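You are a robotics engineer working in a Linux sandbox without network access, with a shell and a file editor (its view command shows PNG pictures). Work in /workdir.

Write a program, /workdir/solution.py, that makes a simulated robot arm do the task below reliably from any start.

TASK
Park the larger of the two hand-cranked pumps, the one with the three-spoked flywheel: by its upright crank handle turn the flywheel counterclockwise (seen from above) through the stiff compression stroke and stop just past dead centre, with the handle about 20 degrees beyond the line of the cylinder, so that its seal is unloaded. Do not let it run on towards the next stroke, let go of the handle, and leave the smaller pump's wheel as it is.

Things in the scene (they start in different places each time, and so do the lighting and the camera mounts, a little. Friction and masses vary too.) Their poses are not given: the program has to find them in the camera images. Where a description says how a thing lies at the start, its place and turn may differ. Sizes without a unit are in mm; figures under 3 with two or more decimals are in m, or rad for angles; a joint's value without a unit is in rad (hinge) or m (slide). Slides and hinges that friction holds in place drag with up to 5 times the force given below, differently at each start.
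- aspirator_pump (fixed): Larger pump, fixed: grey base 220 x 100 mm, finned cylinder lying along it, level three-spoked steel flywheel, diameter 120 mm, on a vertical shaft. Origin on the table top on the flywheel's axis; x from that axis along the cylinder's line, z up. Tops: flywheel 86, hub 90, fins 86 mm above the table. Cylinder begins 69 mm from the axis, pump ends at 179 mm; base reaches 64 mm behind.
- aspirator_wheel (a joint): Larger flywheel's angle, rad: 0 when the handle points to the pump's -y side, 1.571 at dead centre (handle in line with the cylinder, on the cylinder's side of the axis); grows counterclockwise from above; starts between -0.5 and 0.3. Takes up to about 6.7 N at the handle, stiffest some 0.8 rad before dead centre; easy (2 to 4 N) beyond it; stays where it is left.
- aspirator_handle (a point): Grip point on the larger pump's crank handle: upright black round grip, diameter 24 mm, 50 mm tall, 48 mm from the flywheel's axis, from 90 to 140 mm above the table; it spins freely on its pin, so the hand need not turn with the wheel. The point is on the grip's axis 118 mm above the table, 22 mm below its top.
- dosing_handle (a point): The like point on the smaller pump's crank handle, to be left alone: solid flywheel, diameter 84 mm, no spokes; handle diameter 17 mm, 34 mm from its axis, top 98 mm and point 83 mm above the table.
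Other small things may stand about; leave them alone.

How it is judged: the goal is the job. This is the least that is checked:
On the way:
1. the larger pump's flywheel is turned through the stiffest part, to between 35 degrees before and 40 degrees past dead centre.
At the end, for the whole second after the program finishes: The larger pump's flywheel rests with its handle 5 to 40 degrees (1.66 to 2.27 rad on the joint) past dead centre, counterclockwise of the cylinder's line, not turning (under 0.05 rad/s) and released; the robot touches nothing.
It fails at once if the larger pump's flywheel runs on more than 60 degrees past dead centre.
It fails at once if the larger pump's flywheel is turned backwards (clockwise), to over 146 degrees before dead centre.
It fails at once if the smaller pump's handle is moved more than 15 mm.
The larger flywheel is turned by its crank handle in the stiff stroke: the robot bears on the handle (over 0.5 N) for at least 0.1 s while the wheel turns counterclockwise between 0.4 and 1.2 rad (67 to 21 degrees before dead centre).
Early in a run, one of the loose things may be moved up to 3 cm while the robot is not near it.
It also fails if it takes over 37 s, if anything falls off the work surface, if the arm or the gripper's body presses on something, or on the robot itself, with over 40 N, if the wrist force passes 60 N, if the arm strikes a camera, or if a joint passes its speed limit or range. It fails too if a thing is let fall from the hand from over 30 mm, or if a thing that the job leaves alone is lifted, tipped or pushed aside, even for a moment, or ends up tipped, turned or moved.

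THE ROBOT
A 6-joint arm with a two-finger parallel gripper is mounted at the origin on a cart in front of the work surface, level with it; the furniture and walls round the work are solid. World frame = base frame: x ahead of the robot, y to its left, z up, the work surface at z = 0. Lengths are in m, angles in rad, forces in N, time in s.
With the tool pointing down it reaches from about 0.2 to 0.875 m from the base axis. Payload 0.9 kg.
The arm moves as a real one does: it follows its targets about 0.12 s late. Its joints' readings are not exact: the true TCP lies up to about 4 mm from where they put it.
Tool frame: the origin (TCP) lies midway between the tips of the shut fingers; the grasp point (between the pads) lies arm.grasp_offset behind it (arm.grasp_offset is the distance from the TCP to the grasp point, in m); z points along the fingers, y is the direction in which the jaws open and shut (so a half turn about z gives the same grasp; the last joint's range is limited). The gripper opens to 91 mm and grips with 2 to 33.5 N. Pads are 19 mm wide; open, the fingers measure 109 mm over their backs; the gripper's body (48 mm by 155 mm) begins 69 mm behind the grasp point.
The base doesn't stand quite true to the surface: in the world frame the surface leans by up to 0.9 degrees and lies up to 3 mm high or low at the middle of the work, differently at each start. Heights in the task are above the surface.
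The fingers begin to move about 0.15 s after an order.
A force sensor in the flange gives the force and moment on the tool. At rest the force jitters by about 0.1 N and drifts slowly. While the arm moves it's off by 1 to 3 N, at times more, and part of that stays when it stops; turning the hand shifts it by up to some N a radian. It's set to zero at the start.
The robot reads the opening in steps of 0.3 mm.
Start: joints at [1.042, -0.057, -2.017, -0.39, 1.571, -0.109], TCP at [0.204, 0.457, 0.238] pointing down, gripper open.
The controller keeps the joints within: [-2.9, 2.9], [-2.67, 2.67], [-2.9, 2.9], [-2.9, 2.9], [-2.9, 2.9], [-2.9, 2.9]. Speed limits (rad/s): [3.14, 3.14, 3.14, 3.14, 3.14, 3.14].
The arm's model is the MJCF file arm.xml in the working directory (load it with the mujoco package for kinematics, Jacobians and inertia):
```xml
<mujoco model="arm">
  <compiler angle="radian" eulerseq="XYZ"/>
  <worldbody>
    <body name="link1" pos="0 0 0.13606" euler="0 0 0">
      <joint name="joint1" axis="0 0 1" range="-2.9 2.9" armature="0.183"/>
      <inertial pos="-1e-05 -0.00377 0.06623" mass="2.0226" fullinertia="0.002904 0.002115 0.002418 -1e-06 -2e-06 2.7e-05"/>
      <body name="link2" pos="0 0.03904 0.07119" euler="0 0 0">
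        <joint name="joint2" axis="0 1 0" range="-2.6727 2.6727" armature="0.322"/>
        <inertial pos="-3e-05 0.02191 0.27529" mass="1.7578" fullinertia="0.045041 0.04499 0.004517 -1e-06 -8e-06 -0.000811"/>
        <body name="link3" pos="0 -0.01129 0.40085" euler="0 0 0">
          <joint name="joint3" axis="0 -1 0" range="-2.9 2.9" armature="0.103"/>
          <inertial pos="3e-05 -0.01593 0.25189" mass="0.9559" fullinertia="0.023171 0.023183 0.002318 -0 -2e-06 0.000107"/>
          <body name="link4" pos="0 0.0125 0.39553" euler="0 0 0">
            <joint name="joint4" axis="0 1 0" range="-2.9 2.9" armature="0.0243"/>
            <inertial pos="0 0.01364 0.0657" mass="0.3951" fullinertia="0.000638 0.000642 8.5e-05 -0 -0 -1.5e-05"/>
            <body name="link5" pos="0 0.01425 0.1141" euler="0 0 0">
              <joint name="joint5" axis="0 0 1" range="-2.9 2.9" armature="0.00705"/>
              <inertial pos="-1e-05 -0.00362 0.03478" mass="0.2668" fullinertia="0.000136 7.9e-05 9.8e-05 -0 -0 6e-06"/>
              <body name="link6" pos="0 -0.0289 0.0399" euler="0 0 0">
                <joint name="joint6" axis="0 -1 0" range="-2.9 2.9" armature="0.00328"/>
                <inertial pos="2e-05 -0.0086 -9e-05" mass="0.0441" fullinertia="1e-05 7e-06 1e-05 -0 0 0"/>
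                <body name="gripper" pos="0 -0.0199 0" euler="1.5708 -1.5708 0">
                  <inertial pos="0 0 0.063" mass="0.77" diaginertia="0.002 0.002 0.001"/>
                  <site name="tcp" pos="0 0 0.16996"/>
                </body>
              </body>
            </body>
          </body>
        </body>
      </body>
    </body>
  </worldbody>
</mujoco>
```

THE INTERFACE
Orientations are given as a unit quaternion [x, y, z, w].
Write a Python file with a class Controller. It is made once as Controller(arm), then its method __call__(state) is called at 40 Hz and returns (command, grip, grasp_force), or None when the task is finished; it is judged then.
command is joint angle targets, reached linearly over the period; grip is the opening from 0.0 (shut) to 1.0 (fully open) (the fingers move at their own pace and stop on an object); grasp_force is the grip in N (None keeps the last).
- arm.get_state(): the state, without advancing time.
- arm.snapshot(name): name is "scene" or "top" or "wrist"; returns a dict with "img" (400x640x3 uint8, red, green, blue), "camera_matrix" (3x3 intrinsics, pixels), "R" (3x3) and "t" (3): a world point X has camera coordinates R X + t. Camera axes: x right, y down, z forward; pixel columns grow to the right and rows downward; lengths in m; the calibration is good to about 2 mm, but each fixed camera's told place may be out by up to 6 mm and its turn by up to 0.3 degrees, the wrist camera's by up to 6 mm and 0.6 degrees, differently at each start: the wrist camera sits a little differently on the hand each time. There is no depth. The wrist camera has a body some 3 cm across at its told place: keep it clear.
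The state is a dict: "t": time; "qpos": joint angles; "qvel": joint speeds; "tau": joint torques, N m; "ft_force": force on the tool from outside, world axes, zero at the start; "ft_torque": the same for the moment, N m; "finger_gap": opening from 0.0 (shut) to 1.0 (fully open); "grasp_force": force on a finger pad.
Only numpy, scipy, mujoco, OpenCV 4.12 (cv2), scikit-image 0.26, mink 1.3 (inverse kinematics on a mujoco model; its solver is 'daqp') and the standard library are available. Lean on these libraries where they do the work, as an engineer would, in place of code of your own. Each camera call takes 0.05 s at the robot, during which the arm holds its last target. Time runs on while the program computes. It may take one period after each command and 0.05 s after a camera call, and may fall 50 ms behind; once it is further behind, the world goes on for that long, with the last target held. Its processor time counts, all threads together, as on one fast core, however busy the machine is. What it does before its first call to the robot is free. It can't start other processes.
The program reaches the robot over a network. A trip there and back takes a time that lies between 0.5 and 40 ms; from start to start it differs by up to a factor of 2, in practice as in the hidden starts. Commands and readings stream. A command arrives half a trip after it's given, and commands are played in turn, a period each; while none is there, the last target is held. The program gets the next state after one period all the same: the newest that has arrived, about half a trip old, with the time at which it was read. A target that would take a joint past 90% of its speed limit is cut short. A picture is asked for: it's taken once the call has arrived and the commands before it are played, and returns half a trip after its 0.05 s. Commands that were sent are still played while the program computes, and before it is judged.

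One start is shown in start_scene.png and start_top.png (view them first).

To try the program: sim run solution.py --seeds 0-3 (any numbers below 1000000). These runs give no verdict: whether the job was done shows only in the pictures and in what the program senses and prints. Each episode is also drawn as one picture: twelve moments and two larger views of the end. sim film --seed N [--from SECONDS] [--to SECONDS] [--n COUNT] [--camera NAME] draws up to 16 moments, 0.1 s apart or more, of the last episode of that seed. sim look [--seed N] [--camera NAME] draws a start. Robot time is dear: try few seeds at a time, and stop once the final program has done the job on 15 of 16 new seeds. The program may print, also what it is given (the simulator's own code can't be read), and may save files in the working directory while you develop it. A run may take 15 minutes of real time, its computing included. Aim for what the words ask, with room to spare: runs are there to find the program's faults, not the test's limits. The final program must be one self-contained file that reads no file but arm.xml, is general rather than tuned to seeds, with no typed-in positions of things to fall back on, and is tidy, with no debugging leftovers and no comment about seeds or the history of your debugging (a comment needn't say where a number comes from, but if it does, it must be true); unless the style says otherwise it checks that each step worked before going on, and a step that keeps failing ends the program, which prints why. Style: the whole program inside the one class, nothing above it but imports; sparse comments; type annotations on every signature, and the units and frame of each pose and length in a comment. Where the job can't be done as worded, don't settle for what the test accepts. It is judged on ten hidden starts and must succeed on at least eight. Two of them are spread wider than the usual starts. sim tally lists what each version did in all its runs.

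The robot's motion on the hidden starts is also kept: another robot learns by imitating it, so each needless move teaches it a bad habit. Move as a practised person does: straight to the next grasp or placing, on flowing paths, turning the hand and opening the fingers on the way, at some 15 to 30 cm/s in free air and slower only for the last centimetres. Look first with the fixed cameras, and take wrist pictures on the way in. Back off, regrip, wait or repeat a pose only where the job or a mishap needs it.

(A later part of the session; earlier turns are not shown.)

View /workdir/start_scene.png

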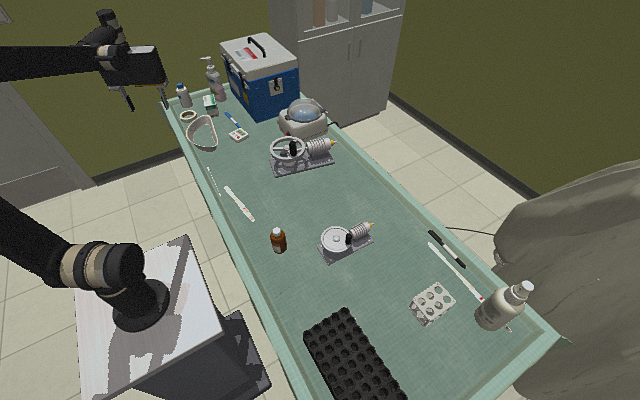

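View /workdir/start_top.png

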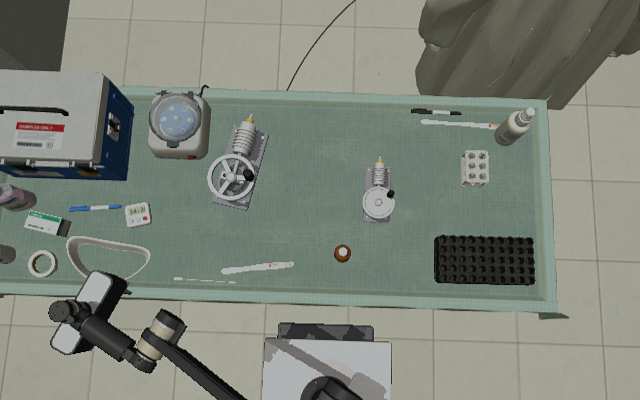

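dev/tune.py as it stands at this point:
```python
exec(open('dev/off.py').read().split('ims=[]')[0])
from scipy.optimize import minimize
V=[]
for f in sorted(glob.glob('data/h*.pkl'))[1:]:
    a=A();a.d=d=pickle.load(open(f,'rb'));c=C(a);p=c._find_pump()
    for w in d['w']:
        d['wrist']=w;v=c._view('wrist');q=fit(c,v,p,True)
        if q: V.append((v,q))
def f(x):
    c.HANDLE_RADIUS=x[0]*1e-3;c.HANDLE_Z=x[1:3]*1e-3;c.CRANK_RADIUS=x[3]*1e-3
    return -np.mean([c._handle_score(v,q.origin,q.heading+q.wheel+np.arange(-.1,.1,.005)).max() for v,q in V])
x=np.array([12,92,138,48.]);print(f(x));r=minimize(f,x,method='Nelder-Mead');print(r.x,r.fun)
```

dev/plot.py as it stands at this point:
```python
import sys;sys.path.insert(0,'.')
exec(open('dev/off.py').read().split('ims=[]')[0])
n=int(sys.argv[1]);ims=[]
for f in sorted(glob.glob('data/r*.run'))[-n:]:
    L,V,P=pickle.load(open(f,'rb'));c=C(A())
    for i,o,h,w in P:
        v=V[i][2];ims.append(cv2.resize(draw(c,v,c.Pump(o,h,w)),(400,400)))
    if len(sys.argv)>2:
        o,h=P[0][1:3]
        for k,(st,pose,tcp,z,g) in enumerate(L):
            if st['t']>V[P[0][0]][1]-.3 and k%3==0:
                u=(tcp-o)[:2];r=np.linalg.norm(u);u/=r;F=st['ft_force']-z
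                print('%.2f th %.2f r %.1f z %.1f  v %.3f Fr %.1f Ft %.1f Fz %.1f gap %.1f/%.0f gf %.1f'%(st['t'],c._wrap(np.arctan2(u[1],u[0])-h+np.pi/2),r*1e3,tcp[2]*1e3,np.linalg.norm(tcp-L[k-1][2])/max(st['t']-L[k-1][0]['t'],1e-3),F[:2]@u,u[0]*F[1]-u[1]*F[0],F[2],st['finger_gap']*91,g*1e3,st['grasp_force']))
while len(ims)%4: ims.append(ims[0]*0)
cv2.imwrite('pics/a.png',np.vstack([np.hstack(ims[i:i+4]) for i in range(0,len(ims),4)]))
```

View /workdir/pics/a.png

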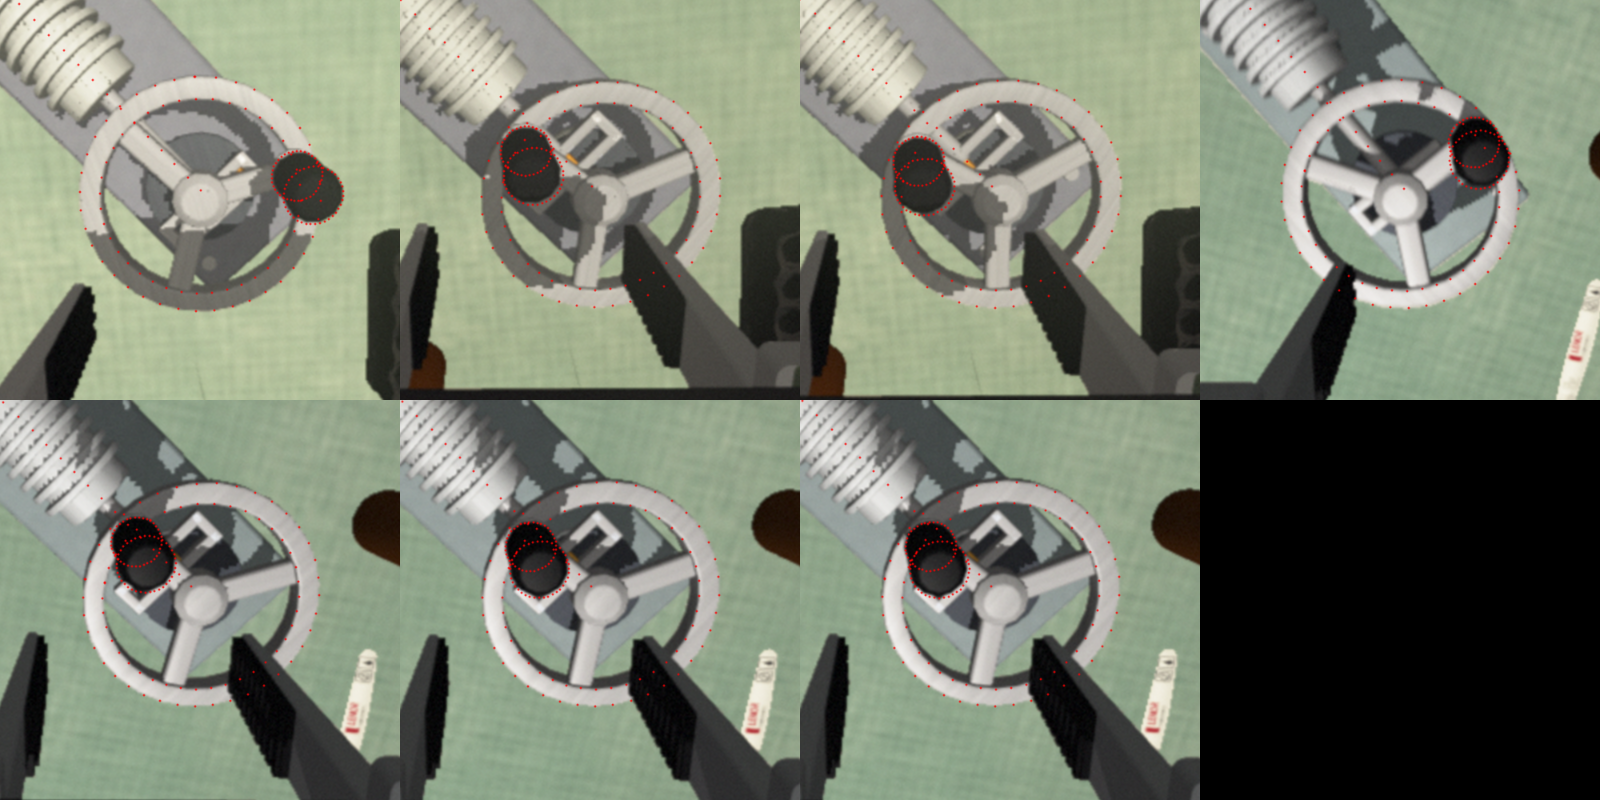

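```bash
cd /workdir; cat > dev/k.py <<'E'
exec(open('dev/off.py').read().split('ims=[]')[0])
import mujoco
for f in sorted(glob.glob('data/r*.run'))[-2:]:
    L,V,P=pickle.load(open(f,'rb'));c=C(A());c.robot.update(L[0][0]['qpos']);Q=[];T=[];E=[];G=[];JJ=[];F=[];Vv=[]
    for st,pose,tcp,z,g in L:
        c.pose=pose;Q.append(c._step()[0]);J=np.zeros((3,6));mujoco.mj_jacSite(c.robot.model,c.robot.data,J,None,0);JJ.append(J);F.append(st['ft_force']-z)
    Q=np.array(Q);q=np.array([l[0]['qpos'] for l in L]);JJ=np.array(JJ);F=np.array(F);T=np.einsum('nij,ni->nj',JJ,F);held=np.array([l[0]['grasp_force']>30 for l in L])
    for lag in (3,4,5,6,7): print(lag,np.abs(q[30:80]-Q[30-lag:80-lag]).mean().round(5),end='; ')
    print()
    e=q-np.roll(Q,5,0)
    for j in range(6):
        x=T[held,j];y=e[held,j];k=x@y/(x@x+1e-9);print(j,'K %.0f'%(1/k),'rms e %.4f res %.4f'%(np.sqrt((y**2).mean()),(y-k*x).std()), 'tau %.2f'%np.abs(x).max())
    i=np.where(held)[0]
    for k in i[::8]: print(e[k].round(4),T[k].round(2))
E
python dev/k.py
```

```text
3 0.01974; 4 0.01403; 5 0.00832; 6 0.0026; 7 0.00351; 
0 K 408 rms e 0.0123 res 0.0023 tau 12.03
1 K 751 rms e 0.0060 res 0.0031 tau 9.82
2 K 471 rms e 0.0080 res 0.0025 tau 6.08
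3 K 329 rms e 0.0057 res 0.0013 tau 3.06
4 K 164 rms e 0.0114 res 0.0015 tau 4.49
5 K -0 rms e 0.0046 res 0.0030 tau 0.00
[ 0.0006 -0.0003  0.0005 -0.0001  0.002   0.0001] [-0.56 -0.42 -0.09  0.08 -0.26 -0.  ]
[ 0.0007 -0.0005  0.0001 -0.0005  0.0011 -0.0002] [-0.36 -1.03  0.38 -0.08 -0.18 -0.  ]
[-0.0035 -0.0053 -0.006   0.0007 -0.0027 -0.0018] [-0.92 -6.22 -0.74  0.92 -0.71 -0.  ]
[-0.0092 -0.006  -0.0092  0.0002 -0.0089 -0.0049] [-3.41 -4.51 -1.33  1.04 -1.66 -0.  ]
[-0.0152 -0.0034 -0.0082 -0.0003 -0.0167 -0.0074] [-5.85 -1.8  -1.5   0.87 -2.53 -0.  ]
[-0.0217  0.0007 -0.0044 -0.0022 -0.024  -0.0076] [-10.38   2.4    0.09  -0.28  -4.09  -0.  ]
[-0.0266  0.006   0.0018 -0.0062 -0.0265 -0.0074] [-11.85   7.63   2.33  -1.8   -4.35   0.  ]
[-0.0244  0.0106  0.009  -0.0095 -0.0195 -0.0071] [-8.69  6.48  4.96 -2.88 -3.    0.  ]
[-0.0174  0.0108  0.0125 -0.009  -0.01   -0.0065] [-5.49  3.54  5.91 -3.03 -1.8   0.  ]
[-0.0114  0.0102  0.0139 -0.0081 -0.0043 -0.0057] [-2.51  2.18  5.03 -2.49 -0.68  0.  ]
[-0.0067  0.0081  0.0128 -0.0079 -0.0015 -0.0043] [-1.21  0.7   5.21 -2.43 -0.19  0.  ]
[-0.0048  0.0049  0.0095 -0.0086 -0.0012 -0.0034] [-1.42  0.26  5.37 -2.47 -0.29  0.  ]
[-0.0048  0.0039  0.0087 -0.0089 -0.0013 -0.0031] [-1.7   0.06  5.39 -2.46 -0.42  0.  ]
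[ 0.0001 -0.0003  0.0005 -0.0004  0.0061 -0.0004] [ 0.73 -0.43 -0.19  0.12  0.28 -0.  ]
[-0.0006  0.0018  0.0026 -0.0018  0.0056 -0.0011] [ 0.71 -0.35  1.86 -0.82  0.4   0.  ]
[-0.002   0.0068  0.0082 -0.0043  0.005  -0.0014] [ 0.2   1.98  4.   -2.01  0.41  0.  ]
[-0.0018  0.0045  0.0064 -0.0047  0.0047 -0.001 ] [-0.43  1.73  3.56 -1.79  0.11  0.  ]
[-0.002   0.0033  0.0058 -0.005   0.0042 -0.0009] [-0.51  1.65  3.55 -1.77  0.06  0.  ]
3 0.02507; 4 0.01788; 5 0.01069; 6 0.00351; 7 0.00455; 
0 K 374 rms e 0.0103 res 0.0018 tau 7.01
1 K 953 rms e 0.0046 res 0.0024 tau 7.93
2 K 330 rms e 0.0098 res 0.0027 tau 6.04
3 K 765 rms e 0.0022 res 0.0009 tau 2.99
4 K 110 rms e 0.0158 res 0.0019 tau 3.06
5 K -0 rms e 0.0033 res 0.0028 tau 0.00
[ 0.0002 -0.0008 -0.0002  0.0006 -0.0033 -0.0022] [ 0.31 -3.57 -0.35  0.47 -0.08 -0.  ]
[ 0.0006 -0.0001 -0.0008 -0.0007 -0.0032 -0.0023] [ 0.59 -3.24 -0.06  0.32  0.08 -0.  ]
[ 0.0025 -0.0058 -0.0078  0.0015  0.0006 -0.0015] [ 1.03 -6.11 -1.88  1.4   0.01 -0.  ]
[ 0.0029 -0.0087 -0.0136  0.0018 -0.0014 -0.0013] [ 1.05 -4.8  -2.8   1.72  0.05 -0.  ]
[ 0.0005 -0.0089 -0.0161  0.0024 -0.0051 -0.0035] [ 0.72 -4.3  -3.99  2.24 -0.14 -0.  ]
[-0.0035 -0.0083 -0.0174  0.003  -0.0083 -0.005 ] [-0.03 -3.55 -4.6   2.47 -0.45 -0.  ]
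[-0.0087 -0.0072 -0.0177  0.0035 -0.0117 -0.0061] [-1.5  -2.89 -5.22  2.71 -1.06  0.  ]
[-0.0136 -0.0052 -0.0167  0.0033 -0.0184 -0.007 ] [-4.04 -1.45 -5.35  2.64 -2.03  0.  ]
[-0.018  -0.0023 -0.014   0.0024 -0.0243 -0.0069] [-6.2   0.76 -5.07  2.3  -2.79  0.  ]
[-0.0185  0.0002 -0.0109  0.002  -0.0261 -0.0045] [-6.88  1.69 -4.86  2.1  -3.01  0.  ]
[-0.0179  0.0008 -0.0101  0.0022 -0.0261 -0.0032] [-6.69  1.42 -4.51  1.96 -2.93  0.  ]
[-0.0003 -0.0002  0.0005 -0.0013  0.0005 -0.0002] [ 0.19 -0.4   1.63 -0.71  0.15  0.  ]
[-0.001  -0.0009 -0.0005 -0.0016 -0.0002 -0.001 ] [ 0.03 -1.73  2.02 -0.77  0.04  0.  ]
[-0.0066 -0.0052 -0.0052  0.0023 -0.0116  0.0002] [-1.87 -6.93 -0.51  0.87 -1.11  0.  ]
[-0.0126 -0.0047 -0.0069  0.0024 -0.0207 -0.0003] [-4.97 -4.79 -0.79  0.81 -2.3   0.  ]
[-0.0137 -0.0023 -0.0059  0.0023 -0.0225  0.0017] [-5.55 -3.33 -0.84  0.7  -2.48  0.  ]
[-0.0138 -0.0012 -0.0055  0.0021 -0.0225  0.0021] [-5.48 -2.83 -0.82  0.65 -2.42  0.  ]
[-0.0002 -0.0002  0.0005 -0.0015  0.0008 -0.0003] [-0.26  0.09  1.05 -0.49 -0.05  0.  ]
[-0.0019 -0.0022 -0.0017 -0.0004 -0.0055 -0.0008] [-0.32 -2.78  0.86 -0.15 -0.21  0.  ]
[-0.0098 -0.0056 -0.0059  0.003  -0.0183  0.0002] [-4.02 -6.41 -1.04  1.07 -2.    0.  ]
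[-0.0126 -0.0035 -0.0057  0.0026 -0.0217  0.0018] [-5.18 -3.9  -1.42  1.02 -2.38  0.  ]
[-0.013  -0.0013 -0.0048  0.002  -0.0217  0.0025] [-5.5  -3.66 -0.87  0.74 -2.47  0.  ]
```

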